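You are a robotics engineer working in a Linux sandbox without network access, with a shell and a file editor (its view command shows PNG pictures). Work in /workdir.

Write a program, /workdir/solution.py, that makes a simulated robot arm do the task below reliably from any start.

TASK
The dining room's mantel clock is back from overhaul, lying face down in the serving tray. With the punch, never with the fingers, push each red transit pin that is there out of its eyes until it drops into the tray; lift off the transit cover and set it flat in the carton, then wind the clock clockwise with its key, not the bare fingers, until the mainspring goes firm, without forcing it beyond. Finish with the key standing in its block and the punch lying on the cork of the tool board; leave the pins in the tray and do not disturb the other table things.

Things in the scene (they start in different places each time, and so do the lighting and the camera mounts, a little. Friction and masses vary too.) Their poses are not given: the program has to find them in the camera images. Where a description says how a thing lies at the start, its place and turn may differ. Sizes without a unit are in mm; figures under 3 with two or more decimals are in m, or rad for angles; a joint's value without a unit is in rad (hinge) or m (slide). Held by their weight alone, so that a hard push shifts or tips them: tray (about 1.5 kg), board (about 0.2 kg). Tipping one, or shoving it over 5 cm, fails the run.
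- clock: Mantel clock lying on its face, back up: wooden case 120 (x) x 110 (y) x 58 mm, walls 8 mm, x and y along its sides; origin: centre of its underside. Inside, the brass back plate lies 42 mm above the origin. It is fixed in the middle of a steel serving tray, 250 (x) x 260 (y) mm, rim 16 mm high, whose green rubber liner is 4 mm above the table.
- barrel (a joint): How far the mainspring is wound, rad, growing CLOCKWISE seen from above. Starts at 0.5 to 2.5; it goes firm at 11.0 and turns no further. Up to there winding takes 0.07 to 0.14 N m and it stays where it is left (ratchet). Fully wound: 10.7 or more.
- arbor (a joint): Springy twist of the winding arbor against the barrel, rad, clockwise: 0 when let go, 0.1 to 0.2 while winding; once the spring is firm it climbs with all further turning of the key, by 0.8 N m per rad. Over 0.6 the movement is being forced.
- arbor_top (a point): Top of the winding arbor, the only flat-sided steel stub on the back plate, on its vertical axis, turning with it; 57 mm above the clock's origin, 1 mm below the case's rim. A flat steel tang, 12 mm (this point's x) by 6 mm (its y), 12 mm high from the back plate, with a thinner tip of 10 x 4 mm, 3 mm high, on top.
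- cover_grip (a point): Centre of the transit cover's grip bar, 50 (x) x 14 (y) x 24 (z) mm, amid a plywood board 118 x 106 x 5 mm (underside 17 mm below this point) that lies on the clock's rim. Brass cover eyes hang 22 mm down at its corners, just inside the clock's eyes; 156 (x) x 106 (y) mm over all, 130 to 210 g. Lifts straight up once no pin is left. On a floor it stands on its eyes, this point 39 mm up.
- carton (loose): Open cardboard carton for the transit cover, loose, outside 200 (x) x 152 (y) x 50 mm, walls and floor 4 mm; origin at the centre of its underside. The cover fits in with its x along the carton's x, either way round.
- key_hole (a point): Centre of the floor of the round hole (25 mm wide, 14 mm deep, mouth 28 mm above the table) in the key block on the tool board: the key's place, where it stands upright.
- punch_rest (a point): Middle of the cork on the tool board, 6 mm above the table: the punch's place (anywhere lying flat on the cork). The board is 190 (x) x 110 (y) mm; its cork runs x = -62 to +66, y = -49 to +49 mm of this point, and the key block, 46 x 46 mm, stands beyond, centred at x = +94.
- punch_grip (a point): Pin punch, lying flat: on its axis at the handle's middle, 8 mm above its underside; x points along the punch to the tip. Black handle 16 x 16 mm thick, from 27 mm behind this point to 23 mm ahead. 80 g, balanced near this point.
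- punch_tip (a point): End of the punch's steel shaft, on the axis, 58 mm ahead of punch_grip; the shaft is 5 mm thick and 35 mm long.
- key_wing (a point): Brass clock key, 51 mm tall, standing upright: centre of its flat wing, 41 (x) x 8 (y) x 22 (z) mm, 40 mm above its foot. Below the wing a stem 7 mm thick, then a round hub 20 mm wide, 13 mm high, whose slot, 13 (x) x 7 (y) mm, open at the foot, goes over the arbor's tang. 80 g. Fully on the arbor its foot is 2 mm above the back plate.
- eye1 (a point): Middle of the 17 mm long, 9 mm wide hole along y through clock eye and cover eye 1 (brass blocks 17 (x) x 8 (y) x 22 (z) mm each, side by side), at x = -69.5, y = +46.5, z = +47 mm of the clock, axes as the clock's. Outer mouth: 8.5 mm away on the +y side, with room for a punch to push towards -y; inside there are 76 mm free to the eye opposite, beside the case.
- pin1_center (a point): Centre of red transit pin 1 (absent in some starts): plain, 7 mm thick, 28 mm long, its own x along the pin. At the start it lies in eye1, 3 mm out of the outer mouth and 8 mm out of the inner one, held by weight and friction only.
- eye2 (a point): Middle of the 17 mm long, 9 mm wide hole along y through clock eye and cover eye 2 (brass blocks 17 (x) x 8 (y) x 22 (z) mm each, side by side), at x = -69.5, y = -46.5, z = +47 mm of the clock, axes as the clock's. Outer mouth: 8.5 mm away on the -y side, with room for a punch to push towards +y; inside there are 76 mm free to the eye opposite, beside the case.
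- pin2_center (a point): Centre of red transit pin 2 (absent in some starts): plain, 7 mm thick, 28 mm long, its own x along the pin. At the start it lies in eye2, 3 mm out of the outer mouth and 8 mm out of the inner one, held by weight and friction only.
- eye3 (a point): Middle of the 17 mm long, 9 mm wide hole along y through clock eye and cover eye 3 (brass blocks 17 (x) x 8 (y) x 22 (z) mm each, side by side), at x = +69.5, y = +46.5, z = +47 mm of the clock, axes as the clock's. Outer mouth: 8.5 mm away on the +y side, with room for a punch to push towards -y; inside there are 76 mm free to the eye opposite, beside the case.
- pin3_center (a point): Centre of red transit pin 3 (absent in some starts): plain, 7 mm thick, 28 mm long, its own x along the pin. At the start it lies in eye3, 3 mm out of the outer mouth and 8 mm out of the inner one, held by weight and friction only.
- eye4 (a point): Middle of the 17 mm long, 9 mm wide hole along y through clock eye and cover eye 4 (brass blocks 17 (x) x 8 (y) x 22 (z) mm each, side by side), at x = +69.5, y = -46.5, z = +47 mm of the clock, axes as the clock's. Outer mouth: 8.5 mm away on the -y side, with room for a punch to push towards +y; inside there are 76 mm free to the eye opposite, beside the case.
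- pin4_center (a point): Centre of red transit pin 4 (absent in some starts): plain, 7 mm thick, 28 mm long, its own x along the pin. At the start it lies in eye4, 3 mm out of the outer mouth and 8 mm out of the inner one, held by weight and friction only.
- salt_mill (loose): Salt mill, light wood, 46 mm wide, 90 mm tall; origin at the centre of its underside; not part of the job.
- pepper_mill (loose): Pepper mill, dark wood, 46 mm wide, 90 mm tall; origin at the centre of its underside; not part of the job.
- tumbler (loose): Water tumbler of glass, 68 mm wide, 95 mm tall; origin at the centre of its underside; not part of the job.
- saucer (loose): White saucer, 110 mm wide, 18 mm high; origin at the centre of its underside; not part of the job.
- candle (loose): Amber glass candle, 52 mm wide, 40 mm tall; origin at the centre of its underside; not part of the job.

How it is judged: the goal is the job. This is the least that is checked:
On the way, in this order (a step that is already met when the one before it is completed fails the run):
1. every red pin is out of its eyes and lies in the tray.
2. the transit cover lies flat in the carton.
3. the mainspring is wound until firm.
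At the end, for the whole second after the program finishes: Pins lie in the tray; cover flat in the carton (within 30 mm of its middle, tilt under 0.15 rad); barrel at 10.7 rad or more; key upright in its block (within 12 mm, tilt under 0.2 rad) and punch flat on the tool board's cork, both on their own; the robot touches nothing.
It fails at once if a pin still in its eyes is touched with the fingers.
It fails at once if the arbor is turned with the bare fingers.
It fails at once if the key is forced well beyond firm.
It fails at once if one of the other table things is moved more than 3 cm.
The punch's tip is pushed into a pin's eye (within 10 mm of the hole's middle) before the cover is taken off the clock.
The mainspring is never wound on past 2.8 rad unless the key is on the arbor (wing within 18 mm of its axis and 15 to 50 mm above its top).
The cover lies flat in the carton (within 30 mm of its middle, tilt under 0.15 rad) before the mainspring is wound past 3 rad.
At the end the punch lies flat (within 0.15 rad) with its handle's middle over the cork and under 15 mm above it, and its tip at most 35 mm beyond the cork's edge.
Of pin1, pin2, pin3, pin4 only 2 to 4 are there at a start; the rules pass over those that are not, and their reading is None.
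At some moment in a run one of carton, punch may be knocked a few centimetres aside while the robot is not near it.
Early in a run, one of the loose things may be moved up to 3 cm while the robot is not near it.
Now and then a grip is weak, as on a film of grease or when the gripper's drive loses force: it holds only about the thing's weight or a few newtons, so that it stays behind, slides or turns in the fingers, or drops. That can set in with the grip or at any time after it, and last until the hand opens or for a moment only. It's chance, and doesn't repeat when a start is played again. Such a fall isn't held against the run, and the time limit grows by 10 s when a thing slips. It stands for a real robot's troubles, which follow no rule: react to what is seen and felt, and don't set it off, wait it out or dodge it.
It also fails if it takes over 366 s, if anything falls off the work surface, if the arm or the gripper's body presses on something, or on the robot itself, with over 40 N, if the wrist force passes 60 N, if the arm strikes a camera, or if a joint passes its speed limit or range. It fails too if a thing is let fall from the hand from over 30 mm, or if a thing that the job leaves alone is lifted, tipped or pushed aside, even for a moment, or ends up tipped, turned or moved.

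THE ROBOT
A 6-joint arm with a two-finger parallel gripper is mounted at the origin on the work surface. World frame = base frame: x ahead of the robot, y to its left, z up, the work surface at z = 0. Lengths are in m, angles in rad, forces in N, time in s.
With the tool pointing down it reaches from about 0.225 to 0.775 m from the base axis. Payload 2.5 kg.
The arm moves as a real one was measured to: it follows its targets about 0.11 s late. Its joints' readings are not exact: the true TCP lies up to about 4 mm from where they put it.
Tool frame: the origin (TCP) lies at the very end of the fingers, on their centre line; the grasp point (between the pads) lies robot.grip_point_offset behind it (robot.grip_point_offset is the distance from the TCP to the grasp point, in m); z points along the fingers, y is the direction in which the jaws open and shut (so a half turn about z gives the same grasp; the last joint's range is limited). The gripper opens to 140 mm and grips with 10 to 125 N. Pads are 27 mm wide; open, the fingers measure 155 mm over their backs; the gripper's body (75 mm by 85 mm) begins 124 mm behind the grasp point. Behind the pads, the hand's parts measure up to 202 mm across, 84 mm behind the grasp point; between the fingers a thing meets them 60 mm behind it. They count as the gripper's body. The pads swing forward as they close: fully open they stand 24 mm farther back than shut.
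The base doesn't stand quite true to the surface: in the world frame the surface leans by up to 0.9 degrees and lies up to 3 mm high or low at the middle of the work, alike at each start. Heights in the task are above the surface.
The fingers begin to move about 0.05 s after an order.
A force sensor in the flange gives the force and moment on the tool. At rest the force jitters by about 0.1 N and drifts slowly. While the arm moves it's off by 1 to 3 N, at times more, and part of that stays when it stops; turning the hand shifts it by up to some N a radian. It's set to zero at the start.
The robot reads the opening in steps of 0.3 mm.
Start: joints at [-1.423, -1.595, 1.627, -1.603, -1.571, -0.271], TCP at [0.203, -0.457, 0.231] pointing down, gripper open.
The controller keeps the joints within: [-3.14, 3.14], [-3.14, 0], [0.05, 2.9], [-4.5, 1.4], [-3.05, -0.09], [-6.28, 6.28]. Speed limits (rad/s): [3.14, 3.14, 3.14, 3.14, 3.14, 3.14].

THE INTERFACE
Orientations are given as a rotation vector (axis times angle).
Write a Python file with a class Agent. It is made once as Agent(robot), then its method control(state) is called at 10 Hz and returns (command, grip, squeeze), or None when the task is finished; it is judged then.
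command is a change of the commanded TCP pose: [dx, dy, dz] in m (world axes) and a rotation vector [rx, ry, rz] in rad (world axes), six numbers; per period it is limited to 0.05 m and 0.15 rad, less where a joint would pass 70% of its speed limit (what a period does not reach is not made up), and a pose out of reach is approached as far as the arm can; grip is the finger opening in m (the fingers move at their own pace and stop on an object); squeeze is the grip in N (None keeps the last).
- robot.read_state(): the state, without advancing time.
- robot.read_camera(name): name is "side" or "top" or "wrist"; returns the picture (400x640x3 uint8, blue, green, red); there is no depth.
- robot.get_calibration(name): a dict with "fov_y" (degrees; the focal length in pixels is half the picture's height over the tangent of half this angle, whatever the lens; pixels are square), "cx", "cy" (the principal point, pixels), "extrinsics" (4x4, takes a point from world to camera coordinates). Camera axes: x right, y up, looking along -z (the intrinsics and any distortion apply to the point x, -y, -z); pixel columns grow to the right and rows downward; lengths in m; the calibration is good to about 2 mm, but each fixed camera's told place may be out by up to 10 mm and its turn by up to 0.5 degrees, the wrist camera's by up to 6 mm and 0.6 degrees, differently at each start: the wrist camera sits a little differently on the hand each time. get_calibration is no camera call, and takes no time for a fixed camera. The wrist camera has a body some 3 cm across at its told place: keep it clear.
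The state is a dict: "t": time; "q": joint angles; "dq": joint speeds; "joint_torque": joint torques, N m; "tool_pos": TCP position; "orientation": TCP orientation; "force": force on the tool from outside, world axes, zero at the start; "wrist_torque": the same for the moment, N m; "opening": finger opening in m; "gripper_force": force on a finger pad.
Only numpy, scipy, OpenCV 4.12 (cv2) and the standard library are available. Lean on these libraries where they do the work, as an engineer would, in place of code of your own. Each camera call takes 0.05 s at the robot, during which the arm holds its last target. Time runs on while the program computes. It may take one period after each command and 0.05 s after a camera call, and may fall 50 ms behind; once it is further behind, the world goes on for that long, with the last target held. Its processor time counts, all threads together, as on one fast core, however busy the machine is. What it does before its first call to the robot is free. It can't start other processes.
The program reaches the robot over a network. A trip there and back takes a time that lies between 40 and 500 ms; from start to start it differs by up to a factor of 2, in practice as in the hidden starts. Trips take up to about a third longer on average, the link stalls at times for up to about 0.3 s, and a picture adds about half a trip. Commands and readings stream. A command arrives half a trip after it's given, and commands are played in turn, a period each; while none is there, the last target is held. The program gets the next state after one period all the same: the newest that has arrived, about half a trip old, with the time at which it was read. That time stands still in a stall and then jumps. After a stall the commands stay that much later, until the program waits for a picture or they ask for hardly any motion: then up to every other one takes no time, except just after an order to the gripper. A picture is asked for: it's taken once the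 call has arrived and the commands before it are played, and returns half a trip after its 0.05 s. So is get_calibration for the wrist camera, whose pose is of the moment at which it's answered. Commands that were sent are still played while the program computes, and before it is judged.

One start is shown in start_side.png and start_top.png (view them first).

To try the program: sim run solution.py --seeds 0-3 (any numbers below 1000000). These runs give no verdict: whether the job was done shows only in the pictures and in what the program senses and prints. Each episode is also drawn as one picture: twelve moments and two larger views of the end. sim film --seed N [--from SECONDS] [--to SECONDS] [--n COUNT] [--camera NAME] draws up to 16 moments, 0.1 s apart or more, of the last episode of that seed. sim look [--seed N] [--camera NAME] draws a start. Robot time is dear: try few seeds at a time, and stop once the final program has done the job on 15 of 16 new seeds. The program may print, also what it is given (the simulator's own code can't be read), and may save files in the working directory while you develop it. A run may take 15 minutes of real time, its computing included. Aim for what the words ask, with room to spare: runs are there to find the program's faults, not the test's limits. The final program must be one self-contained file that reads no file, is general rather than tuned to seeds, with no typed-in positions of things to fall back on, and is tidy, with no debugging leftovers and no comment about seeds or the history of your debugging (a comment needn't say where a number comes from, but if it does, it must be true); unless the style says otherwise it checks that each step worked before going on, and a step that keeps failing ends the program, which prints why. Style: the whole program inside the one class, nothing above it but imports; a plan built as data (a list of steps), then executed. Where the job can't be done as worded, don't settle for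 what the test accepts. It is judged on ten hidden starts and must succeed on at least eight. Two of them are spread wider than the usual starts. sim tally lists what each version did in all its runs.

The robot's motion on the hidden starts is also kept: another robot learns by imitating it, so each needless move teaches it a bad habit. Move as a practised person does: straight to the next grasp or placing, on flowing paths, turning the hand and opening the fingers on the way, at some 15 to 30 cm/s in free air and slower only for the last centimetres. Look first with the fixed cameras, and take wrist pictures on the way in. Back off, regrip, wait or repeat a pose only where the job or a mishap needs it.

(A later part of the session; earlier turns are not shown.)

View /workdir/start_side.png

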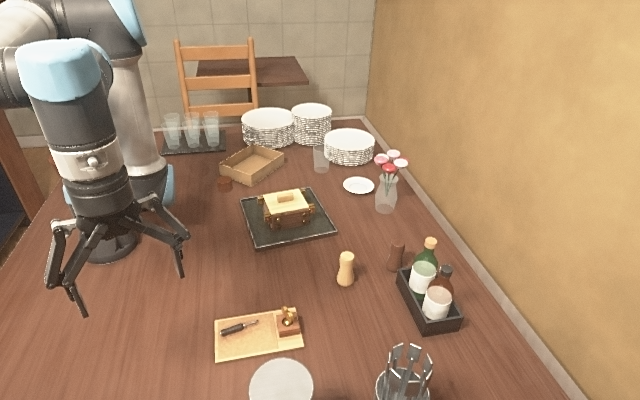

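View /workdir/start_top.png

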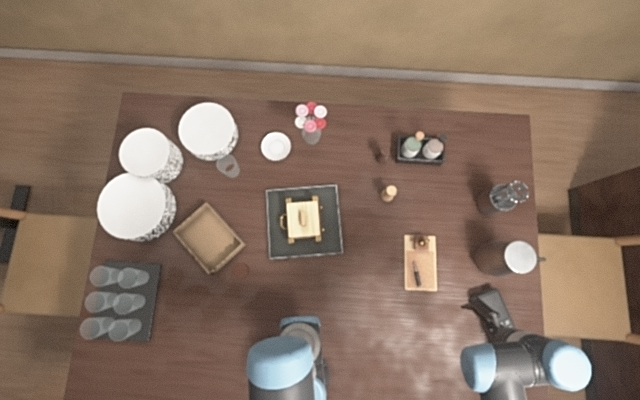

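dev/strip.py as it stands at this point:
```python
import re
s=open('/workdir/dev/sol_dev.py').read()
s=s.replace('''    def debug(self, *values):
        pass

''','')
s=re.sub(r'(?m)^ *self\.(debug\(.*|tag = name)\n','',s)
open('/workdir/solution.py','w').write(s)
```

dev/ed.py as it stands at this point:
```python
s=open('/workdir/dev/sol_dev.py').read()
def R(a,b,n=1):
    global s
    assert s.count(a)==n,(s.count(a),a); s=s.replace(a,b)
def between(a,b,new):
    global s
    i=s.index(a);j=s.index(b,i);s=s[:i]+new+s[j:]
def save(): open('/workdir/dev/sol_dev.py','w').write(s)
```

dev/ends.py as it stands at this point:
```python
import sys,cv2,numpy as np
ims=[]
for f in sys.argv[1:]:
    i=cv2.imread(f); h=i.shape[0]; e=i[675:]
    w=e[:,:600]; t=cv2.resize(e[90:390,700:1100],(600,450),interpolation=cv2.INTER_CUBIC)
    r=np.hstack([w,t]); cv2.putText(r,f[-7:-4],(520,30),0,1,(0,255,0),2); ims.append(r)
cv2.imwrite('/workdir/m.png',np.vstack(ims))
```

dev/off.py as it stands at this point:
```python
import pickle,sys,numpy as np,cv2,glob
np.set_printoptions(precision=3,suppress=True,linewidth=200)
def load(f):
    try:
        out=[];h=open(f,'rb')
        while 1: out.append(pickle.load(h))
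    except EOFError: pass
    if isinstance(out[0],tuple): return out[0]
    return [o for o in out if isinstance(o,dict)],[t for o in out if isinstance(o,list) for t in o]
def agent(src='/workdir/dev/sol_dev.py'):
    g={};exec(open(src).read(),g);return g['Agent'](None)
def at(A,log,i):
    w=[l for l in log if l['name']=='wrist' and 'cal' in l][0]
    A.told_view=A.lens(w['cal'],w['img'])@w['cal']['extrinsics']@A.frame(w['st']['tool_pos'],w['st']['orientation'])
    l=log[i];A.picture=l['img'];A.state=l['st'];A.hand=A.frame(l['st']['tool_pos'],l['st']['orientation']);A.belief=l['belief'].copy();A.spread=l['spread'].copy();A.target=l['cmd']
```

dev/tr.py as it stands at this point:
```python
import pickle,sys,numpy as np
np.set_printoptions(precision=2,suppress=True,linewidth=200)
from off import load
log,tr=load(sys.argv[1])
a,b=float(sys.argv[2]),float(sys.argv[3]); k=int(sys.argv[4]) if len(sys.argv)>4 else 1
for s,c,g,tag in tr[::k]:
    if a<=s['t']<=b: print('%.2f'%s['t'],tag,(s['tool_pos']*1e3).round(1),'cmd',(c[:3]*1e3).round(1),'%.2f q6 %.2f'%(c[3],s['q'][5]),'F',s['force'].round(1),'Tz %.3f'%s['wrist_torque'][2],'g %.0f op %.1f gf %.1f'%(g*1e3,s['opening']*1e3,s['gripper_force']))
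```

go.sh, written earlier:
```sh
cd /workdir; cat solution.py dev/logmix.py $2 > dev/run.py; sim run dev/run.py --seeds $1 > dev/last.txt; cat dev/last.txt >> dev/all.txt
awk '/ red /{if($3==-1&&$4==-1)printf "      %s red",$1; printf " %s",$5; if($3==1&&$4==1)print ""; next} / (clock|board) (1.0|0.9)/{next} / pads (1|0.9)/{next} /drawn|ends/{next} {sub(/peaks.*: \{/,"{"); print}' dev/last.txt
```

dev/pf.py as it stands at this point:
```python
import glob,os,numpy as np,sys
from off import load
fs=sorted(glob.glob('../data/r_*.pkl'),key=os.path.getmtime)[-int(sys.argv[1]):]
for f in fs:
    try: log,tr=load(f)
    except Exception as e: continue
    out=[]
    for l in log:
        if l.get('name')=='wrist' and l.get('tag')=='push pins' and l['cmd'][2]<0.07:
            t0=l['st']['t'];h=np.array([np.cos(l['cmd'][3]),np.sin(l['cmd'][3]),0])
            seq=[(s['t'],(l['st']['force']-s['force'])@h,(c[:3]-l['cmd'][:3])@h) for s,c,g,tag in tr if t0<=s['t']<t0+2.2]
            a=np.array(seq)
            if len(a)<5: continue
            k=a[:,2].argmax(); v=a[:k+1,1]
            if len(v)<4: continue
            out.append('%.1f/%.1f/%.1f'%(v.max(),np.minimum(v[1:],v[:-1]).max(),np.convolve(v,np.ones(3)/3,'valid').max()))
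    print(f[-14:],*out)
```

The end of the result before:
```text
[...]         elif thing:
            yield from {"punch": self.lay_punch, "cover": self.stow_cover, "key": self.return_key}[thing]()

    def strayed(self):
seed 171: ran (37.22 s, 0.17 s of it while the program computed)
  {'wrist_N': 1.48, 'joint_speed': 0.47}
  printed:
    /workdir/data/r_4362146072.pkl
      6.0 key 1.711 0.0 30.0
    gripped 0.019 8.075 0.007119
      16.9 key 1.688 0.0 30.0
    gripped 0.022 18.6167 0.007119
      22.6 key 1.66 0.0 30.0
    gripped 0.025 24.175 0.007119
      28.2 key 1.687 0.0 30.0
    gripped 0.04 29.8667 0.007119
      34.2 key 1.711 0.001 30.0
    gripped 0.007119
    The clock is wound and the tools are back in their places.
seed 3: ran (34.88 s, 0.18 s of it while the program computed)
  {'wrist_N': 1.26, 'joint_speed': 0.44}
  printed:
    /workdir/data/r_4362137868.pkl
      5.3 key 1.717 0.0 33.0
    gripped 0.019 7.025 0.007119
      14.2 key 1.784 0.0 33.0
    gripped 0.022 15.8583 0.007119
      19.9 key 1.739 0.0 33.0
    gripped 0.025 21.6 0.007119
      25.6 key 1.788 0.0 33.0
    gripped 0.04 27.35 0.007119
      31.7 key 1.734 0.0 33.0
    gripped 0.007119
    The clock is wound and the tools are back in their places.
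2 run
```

```bash
cd /workdir; python3 dev/strip.py && python3 -m pyflakes solution.py; awk 'length>120' solution.py; grep -n "#" solution.py | cut -c1-150; sed -n '1,60p;125,165p' solution.py; sed -n '/def push_pin(/,/def find_arbor/p' solution.py; grep -n "seed\|debug\|open(" solution.py
```

```text
17:    TRAVEL = 0.27                   # m/s in free air
18:    TURN = 1.4                      # rad/s
19:    CLEAR = 0.115                   # height at which things are carried over the table
20:    WORKSPACE = (0.5, 0.0), (0.4, 0.66)     # middle and half size of the area that is searched
22:    FIRM = 11.0                     # barrel angle at which the mainspring goes firm
23:    SEATED = 0.0105                 # depth of the key's foot below the arbor's top
24:    WINDING_START = -4.6            # last joint's angle that leaves room to wind in one grip
25:    CORK, BLOCK = -0.026, 0.068     # x of their middles from the board's middle
27:    BLOOMS = {"clock": 20, "board": 21, "carton": 22}     # pixels by which each bright outline looks too wide
28:    SHARES = {"clock": 0.62, "board": 0.62, "carton": 0.78}     # of each outline that must meet the picture's edges
30:    # Per thing: opening read when it is gripped, squeeze, how far it hangs below the fingertips.
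33:    # Patterns are lists of boxes (x, y, length, width, shade); the first one bounds the pattern.
66:        self.target = None          # hand pose last commanded
68:        self.way_out = None         # point the hand backs out to before it goes anywhere else
70:        # The belief: shift and turn of the wrist camera, lean of the table, then SLOTS and BLOOMS.
74:        self.told_view = None       # tool frame to wrist pixels, by the calibration
75:        self.picture = None         # last wrist picture
76:        self.hand = None            # tool frame at that picture
77:        self.from_top = {}          # the things as first spotted by the top camera
80:        self.home = None            # hand pose at which the held thing was gripped
81:        self.doubtful = False       # whether it may have slid in the fingers since
82:        self.lost = {}              # where each thing left the fingers
84:        self.punch = None           # x, y, height of the underside and yaw of the punch's grip
85:        self.tip_height = None      # of the held punch's tip above the fingertips
86:        self.pushed = []            # eyes that the punch has been through
88:        self.cover_stuck = None     # test for a pull beyond the cover's weight
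91:        self.foot = None            # the held key's foot, from the fingertips
92:        self.arbor = None           # place of its top
94:        self.on_arbor = None        # hand pose that grips the key, as long as that is on the arbor
95:        self.wound = 1.5            # best guess of the barrel's angle
96:        self.firm_yaw = None        # hand yaw at which the barrel should reach FIRM
128:    # ------------------------------------------------------------------ first look
136:        # Carton and board look much alike from above, but the carton is empty.
176:    # ------------------------------------------------------------------ pins
185:            # Only flat on the board does it come to lie in the fingers as exactly as the pins need.
256:            # Red that outlasts two pushes is a pin down in the tray, right below the eye.
301:    # ------------------------------------------------------------------ cover
338:        # Seen from a little to the near side, the carton's ends show beside the cover even after a knock.
361:    # ------------------------------------------------------------------ key
375:        # The tang turns with the barrel, so its angle in the case tells how far that is wound.
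416:            # From the camera, a key that hangs lower seems to reach further forward.
458:            # Play and give in the key and fingers put the firm point some 0.4 rad past `firm_yaw`.
536:    # ------------------------------------------------------------------ finding the tools
695:    # ------------------------------------------------------------------ hand
724:            clear = home[2] + 0.027     # fingers that have slid off and shut pass over the thing at this height
766:    # ------------------------------------------------------------------ motion
839:    # ------------------------------------------------------------------ geometry
884:    # ------------------------------------------------------------------ cameras
942:    # ------------------------------------------------------------------ pattern matching
987:        # The carton's walls shade its inside, so its colour is partly evened out for brightness.
1011:    # ------------------------------------------------------------------ edge fitting
import cv2
import numpy as np
from scipy.optimize import least_squares
from scipy.spatial.transform import Rotation


class Agent:
    """Unpins, uncovers and winds a mantel clock.

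    The top camera finds the things roughly. Wrist pictures then refine one estimate, the belief, which
    holds the wrist camera's mounting error, the lean of the table and the things' poses. Each step of
    the plan is a generator of hand poses (x, y, z, yaw), one per control period. A step that
    goes wrong raises RuntimeError(reason, *earlier steps to do again) and is then tried again.
    """

    PERIOD = 0.1
    TRAVEL = 0.27                   # m/s in free air
    TURN = 1.4                      # rad/s
    CLEAR = 0.115                   # height at which things are carried over the table
    WORKSPACE = (0.5, 0.0), (0.4, 0.66)     # middle and half size of the area that is searched
    TRIES = 5
    FIRM = 11.0                     # barrel angle at which the mainspring goes firm
    SEATED = 0.0105                 # depth of the key's foot below the arbor's top
    WINDING_START = -4.6            # last joint's angle that leaves room to wind in one grip
    CORK, BLOCK = -0.026, 0.068     # x of their middles from the board's middle
    SLOTS = {"clock": slice(8, 12), "board": slice(12, 16), "carton": slice(16, 20)}
    BLOOMS = {"clock": 20, "board": 21, "carton": 22}     # pixels by which each bright outline looks too wide
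    SHARES = {"clock": 0.62, "board": 0.62, "carton": 0.78}     # of each outline that must meet the picture's edges

    # Per thing: opening read when it is gripped, squeeze, how far it hangs below the fingertips.
    GRIPS = {"punch": (0.015, 17, 0.0), "cover": (0.0133, 14, 0.03), "key": (0.0072, 14, 0.03)}

    # Patterns are lists of boxes (x, y, length, width, shade); the first one bounds the pattern.
    TOP_PATTERNS = {
        "clock": (0.045, [(0, 0, 0.29, 0.29, 0), (0, 0, 0.245, 0.255, -0.5), (0, 0, 0.125, 0.11, 1),
                          (0, 0.046, 0.156, 0.018, 1), (0, -0.046, 0.156, 0.018, 1)]),
        "board": (0.006, [(0, 0, 0.24, 0.17, 0), (0, 0, 0.19, 0.11, 1)]),
        "carton": (0.045, [(0, 0, 0.26, 0.21, 0), (0, 0, 0.2, 0.152, 1)]),
    }
    PUNCH = [(0.015, 0, 0.1, 0.032, 0), (-0.002, 0, 0.05, 0.016, -1), (0.04, 0, 0.036, 0.006, -0.8)]
    PUNCH_IN_TRAY = [(0.015, 0, 0.1, 0.032, 0), (-0.002, 0, 0.05, 0.016, -1), (0.04, 0, 0.036, 0.005, 1.2)]
    WING = [(0, 0, 0.04, 0.028, 0), (0, 0, 0.04, 0.009, 1)]
    COVER = [(0, 0, 0.17, 0.13, 0), (0, 0, 0.118, 0.106, 1), (0, 0.042, 0.156, 0.008, 1), (0, -0.042, 0.156, 0.008, 1)]
    WHEEL = [(0, 0, 0.042, 0.042, 0), (0, 0, 0.034, 0.018, -1), (0, 0, 0.018, 0.034, -1), (0, 0, 0.027, 0.027, -1)]

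    def __init__(self, robot):
        cv2.setNumThreads(1)
        self.robot = robot
        self.plan = [
            ("survey", self.survey),
            ("take punch", self.take_punch),
            ("push pins", self.push_pins),
            ("lay punch", self.lay_punch),
            ("take cover", self.take_cover),
            ("stow cover", self.stow_cover),
            ("find arbor", self.find_arbor),
            ("take key", self.take_key),
            ("seat key", self.seat_key),
            ("wind", self.wind),
            ("return key", self.return_key),
                    return
        print("The clock is wound and the tools are back in their places.")

    # ------------------------------------------------------------------ first look

    def survey(self):
        """Find the things with the top camera, and the wrist camera's true mount from the finger pads."""
        picture, view = self.overhead()
        clock = self.spot(picture, view, "clock")
        one = self.spot(picture, view, "carton", clock=clock)
        other = self.spot(picture, view, "carton", clock=clock, carton=one)
        # Carton and board look much alike from above, but the carton is empty.
        carton = min(one, other, key=lambda found: self.clutter(picture, view, *found[1:]))
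        board = self.spot(picture, view, "board", clock=clock, carton=carton)
        self.from_top = {"clock": clock, "board": board, "carton": carton}
        for name, slot in self.SLOTS.items():
            score, x, y, yaw = self.from_top[name]
            if score < 0.55:
                raise RuntimeError(f"the {name} is not in the top picture")
            self.belief[slot] = x, y, 0.004 * (name == "clock"), yaw
            self.spread[slot, slot] = np.diag(np.square([0.02, 0.02, 0.005, 0.1]))
        self.survey_tools(picture, view)

        yield from self.photo(settle=0)
        calibration = self.robot.get_calibration("wrist")
        self.told_view = self.lens(calibration, self.picture) @ calibration["extrinsics"] @ self.hand
        belief, spread, share = self.fit(self.shade(2), self.models["pads"], self.hand_view,
                                         self.belief, self.spread, (12, 6, 3, 2))
        if share > 0.5:
            self.belief, self.spread = belief, spread

    def survey_tools(self, picture, view):
        """From the top picture: how the punch lies, which end of the board has the key, and how that stands."""
        plane = self.flatten(picture, view @ self.body("board"), 0.014, (0.15, 0.11), 0.002)
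        x, y = self.grid(plane, 0.002)
        yellow = plane[..., 1] - plane[..., 0]
        on_board = (abs(x) < 0.092) & (abs(y) < 0.052)
        yellow = np.where(on_board, np.minimum(yellow / np.median(yellow[on_board]), 1), 1)
        _, px, py, angle = self.match(yellow, 0.002, self.PUNCH, np.arange(0, 360, 8), floor=0.03)
        self.punch = np.r_[self.at("board", px, py, 0.006), self.yaw_of("board") + angle]

    def push_pin(self, end, side):
        def tip_at(depth, speed):
            """The leg that brings the punch's tip `depth` inside the eye's outer mouth."""
            trim = (0, -0.001, 0.002, -0.003, 0)[self.misses % 5]
            point = self.at("clock", end * 0.0695, side * (0.055 - depth), 0.047 + trim)
            aim = self.nearest(self.pushing_yaw(side), yaw, 2 * np.pi)
            return point - 0.058 * self.heading(aim) - (0, 0, self.tip_height), aim, speed

        yaw = self.choose_yaw(self.pushing_yaw(side), self.at("clock"), 2 * np.pi)
        if self.way_out is not None and abs(yaw - self.target[3]) < 0.1:
            yield from self.glide((self.way_out, yaw, 0.1), tip_at(-0.022, 0.22), tip_at(-0.012, 0.1))
        else:
            yield from self.travel(tip_at(-0.012, 0)[0], yaw)
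        self.way_out, before = tip_at(-0.028, 0)[0], self.at("clock")
        yield from self.photo()
        self.require("clock")
        shoved = np.linalg.norm(self.at("clock") - before) > 0.008
        blocked = self.feel(self.heading(yaw), 3.0)
        legs = [tip_at(-0.002, 0.035), tip_at(0.005, 0.015), tip_at(0.022, 0.04)]
        if shoved or (yield from self.glide(*legs, stop=blocked)):
            self.misses, self.doubtful = self.misses + 1, True
            self.loosen("clock", 0.005, 0.0, 0.03)
            raise RuntimeError("the punch missed a hole", "take punch")
        self.pushed.append((end, side))

    def lay_punch(self):
        """Lay the punch on the middle of the cork."""
        yaw = self.reachable_yaw(self.target[3], self.at("board"))
        place = self.at("board", self.CORK, 0, 0.006) - 0.012 * self.heading(yaw)
        hand = place + (0, 0, 0.0105 - self.tip_height)
        self.home = None
        if self.doubtful:
            yield from self.travel(hand + (0, 0, 0.018), yaw, creep=0.015)
            yield from self.hold(3)
            yield from self.grope(hand[2])
        else:
            yield from self.travel(hand, yaw, creep=0.018)
        yield from self.release(0.036)
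        self.punch = np.r_[place, yaw]

    # ------------------------------------------------------------------ cover

    def take_cover(self):
        yield from self.empty_hand()
        self.grip = 0.04
        if "cover" in self.lost:
            self.grip = 0.055
            *place, yaw = yield from self.search("cover", self.find_cover)
            if self.within("carton", place, 0.025, 0.025) and place[2] < self.at("carton")[2] + 0.041:
                self.done.add("stow cover")
                return
            yaw = self.choose_yaw(yaw, place, bias=0)
            yield from self.travel(np.add(place, (0, 0, 0.01)), yaw, creep=0.025)
            yield from self.grope(place[2])
        else:
            yaw = self.choose_yaw(self.yaw_of("clock"), self.at("clock"))
            yield from self.travel(self.at("clock", 0, 0, 0.067), yaw, creep=0.025)
        self.cover_stuck = self.feel((0, 0, 1), 6.5)
        yield from self.grasp("cover", meanwhile=self.spot_carton)

    def spot_carton(self):
        """The carton may have been moved: find it anew, allowing for the top camera's error at the clock."""
        clock, board = self.from_top["clock"], self.from_top["board"]
        score, x, y, yaw = self.spot(*self.overhead(), "carton", clock=clock, board=board)
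        if score > 0.7 and self.within("carton", (x, y, 0), 0.13, 0.13):
            error = self.at("clock") - (*clock[1:3], 0.004)
            self.belief[self.SLOTS["carton"]] = x + error[0], y + error[1], error[2], yaw

    def stow_cover(self):
        def beside_cover(pixels):
            corners = self.project(self.hand_view(), [(0.062, 0.056, 0.003), (0.062, -0.056, 0.003)])
            (right, front), (left, _) = corners
            return self.in_sight(pixels) & ((pixels[:, 1] < front) | (pixels[:, 0] < left) | (pixels[:, 0] > right))

        def pinned():
            return self.home is not None and self.strayed() < 0.01 and self.cover_stuck()

        # Seen from a little to the near side, the carton's ends show beside the cover even after a knock.
        yaw = self.choose_yaw(self.yaw_of("carton"), self.at("carton"))
        side = np.sign(self.local("carton", 0.7 * self.at("clock"))[1])
        for aside, height in ((0.075, 0.145), (0.15, 0.18)):
            viewpoint = self.at("carton", 0, side * aside, height) - 0.02 * self.heading(yaw)
            if (yield from self.travel(viewpoint, yaw, stop=pinned)):
                self.pushed.clear()
                raise RuntimeError("the cover is still pinned", "take punch", "push pins", "lay punch", "take cover")
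            self.home = None
            yield from self.photo()
            if self.locate("carton", 0.09, beside_cover):
                break
        else:
            raise RuntimeError("the carton is not to be seen")

        yaw = self.nearest(self.yaw_of("carton"), yaw)
        resisted = self.feel((0, 0, -1), 7)
        descent = ((0.135, 0.2), (0.1, 0.15), (0.052, 0.1), (0.0375, 0.05))
        legs = [(self.at("carton", 0, 0, z), yaw, speed) for z, speed in descent]
        if (yield from self.glide(*legs, stop=resisted)) and self.state["tool_pos"][2] > self.at("carton")[2] + 0.065:
            raise RuntimeError("the cover met the carton's wall")
        yield from self.release(0.04)

    # ------------------------------------------------------------------ key

    def find_arbor(self):
```

```bash
cd /workdir/dev; python3 - <<'E'
from ed import *
R('''    SLOTS = {''','''
    # Where the belief holds each thing's pose, and the pixels by which its bright outline looks too wide.
    SLOTS = {''')
R('''     # pixels by which each bright outline looks too wide
''','''

    # How much of each outline must meet edges in the picture.
''')
R("     # of each outline that must meet the picture's edges","")
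save()
E
cd ..; python3 dev/strip.py; md5sum solution.py; sim run solution.py --seeds 180-183 | tee -a dev/final.txt | grep -v drawn; python3 dev/ends.py $(ls -t pics/film_*_1??.png | head -4 | sort)
```

View /workdir/m.png

```text
16eb221b7d9e3189261dce2911855cb2  solution.py
seed 180: stopped at 72.03 s: the arm or the gripper's body pressed on something with over 40 N (gripper body on pitcher_c1) (72.03 s, 0.65 s of it while the program computed)
  peaks (forces smoothed over 0.04 s; joint_speed as a share of its limit): {'wrist_N': 43.74, 'joint_speed': 0.44}
  printed:
    60.7 s: the mainspring went firm; the torque rose by 0.09 N m.
    68.6 s, withdraw: the punch is off the cork
seed 181: ran (63.55 s, 0.54 s of it while the program computed)
  peaks (forces smoothed over 0.04 s; joint_speed as a share of its limit): {'wrist_N': 27.56, 'joint_speed': 0.44}
  printed:
    54.5 s: the mainspring went firm; the torque rose by 0.08 N m.
    The clock is wound and the tools are back in their places.
seed 182: ran (58.1 s, 0.54 s of it while the program computed)
  peaks (forces smoothed over 0.04 s; joint_speed as a share of its limit): {'wrist_N': 3.54, 'joint_speed': 0.44}
  printed:
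    49.2 s: the mainspring went firm; the torque rose by 0.08 N m.
    The clock is wound and the tools are back in their places.
seed 183: ran (108.52 s, 0.57 s of it while the program computed)
  peaks (forces smoothed over 0.04 s; joint_speed as a share of its limit): {'wrist_N': 3.23, 'joint_speed': 0.44}
  printed:
    40.8 s, seat key: the key has slid in the fingers
    56.4 s, seat key: the key has slid in the fingers
    72.2 s, seat key: the key has slid in the fingers
    99.2 s: the mainspring went firm; the torque rose by 0.08 N m.
    The clock is wound and the tools are back in their places.
4 run
```

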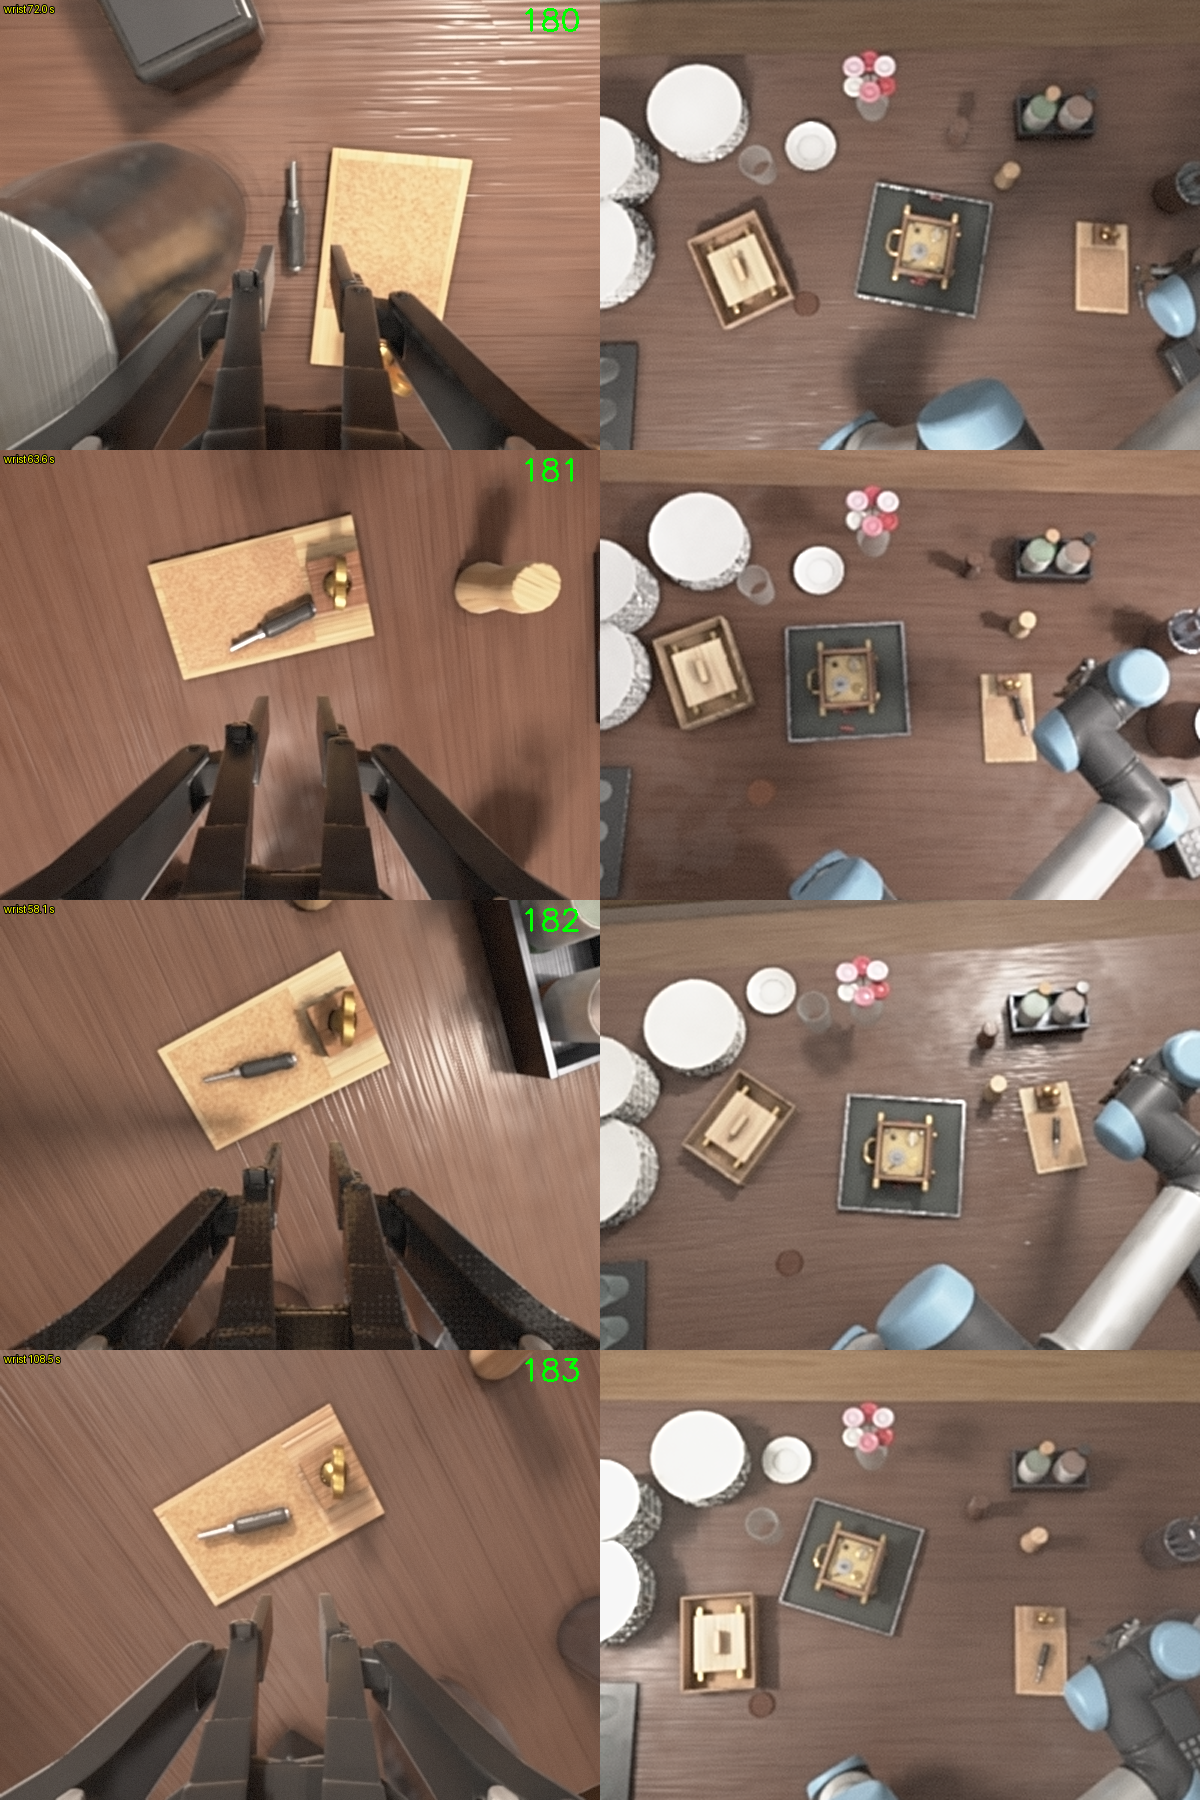

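```bash
cd /workdir; cat > dev/seat.py <<'E'

class Agent(Agent):
    def seat_key(self):
        try: yield from super().seat_key()
        except RuntimeError as e: print(e)
        yield from self.hold(5)
        self.done|={n for n,_ in self.plan}
E
bash dev/go.sh 183,181 dev/seat.py | cut -c1-140; grep -h " wing " dev/all.txt | awk '{print $3}' | sort -n | tr '\n' ' '; cp $(sim look --seed 180 --camera side | awk '{print $2}') s180.png;  cp $(sim look --seed 180 --camera top | awk '{print $2}') t180.png; python3 -c "
import cv2,numpy as np
cv2.imwrite('m.png',cv2.resize(np.vstack([cv2.imread('s180.png'),cv2.imread('t180.png')]),None,fx=2,fy=2,interpolation=cv2.INTER_CUBIC))"
```

View /workdir/m.png

```text
seed 183: ran (42.88 s, 0.47 s of it while the program computed)
  {'wrist_N': 2.71, 'joint_speed': 0.41}
  printed:
    /workdir/data/r_4718590046.pkl
      2.5 punch 0.877 [0.342, -0.355, 0.001] 0.305
      7.2 red -0.012 0.005 0.116 0.143
      10.6 clock 0.762 [582.58, 81.76, 2.45, -290.74]
      14.3 clock 0.753 [582.54, 81.78, 2.07, -291.51]
      18.6 red -0.007 0.003 -0.006 -0.013
      25.0 carton top 0.883 0.444 0.371 0.07
      27.8 carton 1.0 [435.56, 379.29, -0.92, 71.56]
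      32.9 wheel 0.927 -0.012 0.012
      32.9 arbor [-12.03, 11.6, 57.0] 18.26 0.081
      32.9 tang [80.0, 78.59]
      32.9 wound 1.477
      35.4 key 1.753 0.0 138.0
      40.9 arbor [-12.59, 11.88, 56.7] 18.15 0.072
      40.9 wing 23.6
    ('the key has slid in the fingers', 'take key')
    The clock is wound and the tools are back in their places.
seed 181: ran (47.35 s, 0.45 s of it while the program computed)
  {'wrist_N': 45.59, 'joint_speed': 0.38}
  printed:
    /workdir/data/r_4718589759.pkl
      2.8 punch 0.866 [0.415, -0.261, 0.003] 5.53
      7.6 red 0.303 -0.029 0.291 0.343
      23.2 red -0.027 -0.025 -0.028 -0.02
      28.9 carton top 0.853 0.529 0.397 0.349
      31.7 carton 1.0 [529.84, 395.18, -0.52, 389.65]
      36.4 wheel 0.93 -0.012 0.011
      36.4 arbor [-12.07, 11.6, 56.99] 18.32 0.1
      36.4 tang [52.0, 49.57]
      36.4 wound 2.348
      38.5 key 1.979 0.001 12.0
      43.5 arbor [-12.09, 12.21, 57.1] 18.32 0.092
      43.5 wing 20.4
    The clock is wound and the tools are back in their places.
2 run
19.8 20.0 20.2 20.2 20.4 20.4 20.4 20.4 20.4 20.4 20.6 20.6 21.0 21.0 21.2 22.2 22.4 23.6
```

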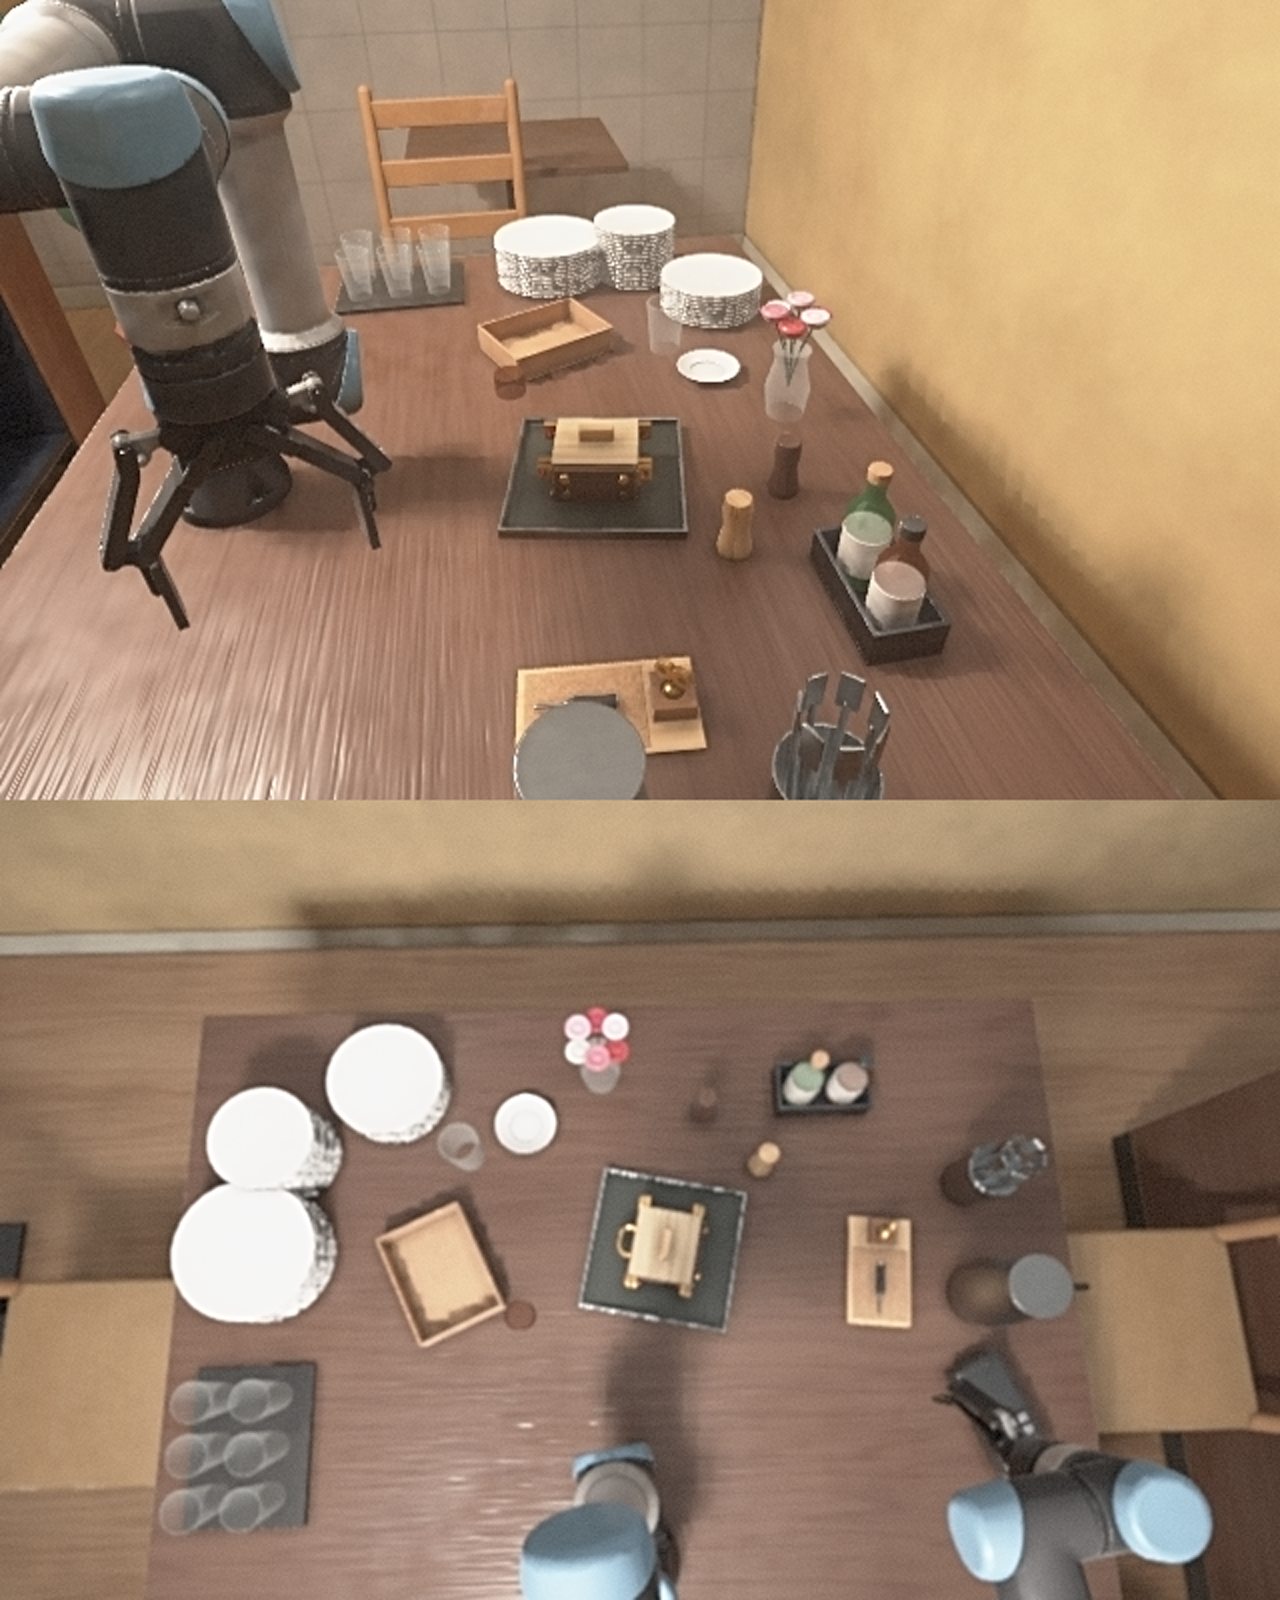

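```bash
cd /workdir/dev; python3 - <<'E'
from off import *
import os
f='../data/r_4718589759.pkl'
log,tr=load(f); F=np.array([s['force'] for s,*_ in tr]); k=np.linalg.norm(F,axis=1).argmax()
os.system('python3 tr.py %s %f %f'%(f,tr[k][0]['t']-1.0,tr[k][0]['t']+1.2))
A=agent(); ims=[]
fs=['../data/r_4718590046.pkl']+sorted(glob.glob('../data/r_*.pkl'),key=os.path.getmtime)[-60:]
for f in fs:
    log,_=load(f)
    if not log or 'tag' not in log[0] or len(log[0]['belief'])!=23: continue
    i=[i for i,l in enumerate(log) if l['tag']=='seat key']
    if not i: continue
    at(A,log,i[0]); s=A.wing_shift()
    im=np.uint8(A.flatten(A.picture,A.hand_view(),-0.0085,(0.04,0.02),0.0002))[::-1,::-1][:260].copy()
    cv2.line(im,(0,int(200-(s+.0205)/.0002)),(60,int(200-(s+.0205)/.0002)),(0,255,0)); cv2.putText(im,'%.1f'%(s*1e3),(5,20),0,.6,(0,0,255),2); ims.append(im)
ims+=[0*ims[0]]*(-len(ims)%8)
cv2.imwrite('../m.png',np.vstack([np.hstack(ims[i:i+8]) for i in range(0,len(ims),8)]))
# pitcher
log,_=load('../data/r_4718590046.pkl'); l=log[0]; V=A.lens(l['cal'],l['img'])@l['cal']['extrinsics']
def back(u,v,z):
    H=V@np.array([[1,0,0],[0,1,0],[0,0,z],[0,0,1]]); p=np.linalg.solve(H,[u,v,1]); return p[:2]/p[2]
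print('base edge',back(474,245,0),'base mid',back(489,245,0)); 
for z in (.15,.18,.2,.22,.25): print(z,back(520,243,z),back(504,243,z))
print('board',back(440,235,0.006))
E
```

View /workdir/m.png

```text
32.84 stow cover [532.1 391.6 115.6] cmd [530.2 394.4  73.4] 3.53 q6 -3.10 F [ 0.5  2.6 -2.6] Tz 0.026 g 0 op 13.2 gf 15.9
32.94 stow cover [530.6 393.7 103.8] cmd [530.2 394.5  63.9] 3.53 q6 -3.10 F [ 0.9  3.5 -1.3] Tz 0.025 g 0 op 13.2 gf 15.9
33.04 stow cover [530.3 394.1  92. ] cmd [530.1 394.6  55.5] 3.53 q6 -3.10 F [ 1.1  3.5 -1.1] Tz 0.024 g 0 op 13.2 gf 15.9
33.14 stow cover [530.2 394.3  81.1] cmd [530.1 394.7  48.4] 3.53 q6 -3.10 F [-0.8  2.5 -2.2] Tz 0.021 g 0 op 13.2 gf 15.9
33.24 stow cover [530.1 394.4  71. ] cmd [530.1 394.7  43.1] 3.53 q6 -3.10 F [ 0.   2.9 -1.4] Tz 0.026 g 0 op 13.2 gf 15.9
33.34 stow cover [530.  394.5  61.8] cmd [530.1 394.8  39.8] 3.53 q6 -3.10 F [ 0.8  3.5 -2.6] Tz 0.033 g 0 op 13.2 gf 15.9
33.44 stow cover [530.  394.5  53.7] cmd [530.1 394.8  37.8] 3.53 q6 -3.10 F [-0.6  3.  -1.8] Tz 0.036 g 0 op 13.2 gf 15.9
33.54 stow cover [529.9 394.6  47.1] cmd [530.  394.8  37. ] 3.53 q6 -3.10 F [-0.4  2.3 -1.8] Tz 0.023 g 0 op 13.2 gf 15.9
33.64 stow cover [529.9 394.6  42.3] cmd [530.  394.8  37. ] 3.53 q6 -3.10 F [-0.6  2.8 -2.1] Tz 0.027 g 0 op 13.2 gf 15.9
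33.74 stow cover [530.4 394.9  40.7] cmd [530.  394.8  37. ] 3.53 q6 -3.10 F [-11.8  -4.1  29.6] Tz 0.029 g 0 op 13.2 gf 19.0
33.84 stow cover [530.8 395.1  40.5] cmd [530.  394.8  37. ] 3.53 q6 -3.10 F [-15.7  -5.9  41.7] Tz 0.019 g 40 op 13.2 gf 20.1
33.94 stow cover [530.9 395.2  40.4] cmd [530.  394.8  37. ] 3.53 q6 -3.10 F [-13.4  -5.   41.8] Tz 0.033 g 40 op 13.2 gf 20.1
34.04 stow cover [531.  395.2  40.4] cmd [530.  394.8  37. ] 3.53 q6 -3.10 F [-15.   -5.8  41.1] Tz 0.032 g 40 op 13.2 gf 20.1
34.14 find arbor [530.3 394.9  38. ] cmd [530.  394.8  40.4] 3.53 q6 -3.10 F [ 0.2  3.5 -1.1] Tz 0.028 g 40 op 29.2 gf 0.0
34.24 find arbor [530.  394.8  37.1] cmd [530.  394.8  50.5] 3.53 q6 -3.10 F [-0.2  3.7  0.1] Tz 0.036 g 40 op 40.0 gf 0.0
34.33 find arbor [530.  394.8  37. ] cmd [530.1 394.4  67. ] 3.53 q6 -3.10 F [ 0.2  3.8 -0. ] Tz 0.033 g 40 op 40.0 gf 0.0
34.44 find arbor [529.9 394.7  38.1] cmd [531.  390.4  86.5] 3.53 q6 -3.10 F [0.1 3.7 0.1] Tz 0.028 g 40 op 40.0 gf 0.0
34.54 find arbor [529.8 394.7  43.4] cmd [533.3 379.8 102.6] 3.52 q6 -3.10 F [ 0.   3.6 -0.8] Tz 0.024 g 40 op 40.0 gf 0.0
34.64 find arbor [529.9 394.5  55. ] cmd [537.  362.5 112. ] 3.52 q6 -3.10 F [ 0.6  2.7 -1.3] Tz 0.038 g 40 op 40.0 gf 0.0
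34.74 find arbor [530.4 393.   71.9] cmd [542.  339.1 115.1] 3.51 q6 -3.10 F [-0.1  4.4 -1.7] Tz 0.029 g 40 op 40.0 gf 0.0
34.84 find arbor [531.9 387.1  90. ] cmd [547.7 312.7 115.1] 3.50 q6 -3.10 F [-0.5  4.  -0.7] Tz 0.027 g 40 op 40.0 gf 0.0
34.94 find arbor [534.6 374.9 104.2] cmd [553.4 286.3 115.2] 3.48 q6 -3.12 F [0.1 3.9 0.8] Tz 0.024 g 40 op 40.0 gf 0.0
35.04 find arbor [538.7 356.2 112.1] cmd [559.  259.9 115.2] 3.47 q6 -3.14 F [-0.   3.8  1.7] Tz 0.032 g 40 op 40.0 gf 0.0
Traceback (most recent call last):
  File "<stdin>", line 10, in <module>
KeyError: 'belief'
```

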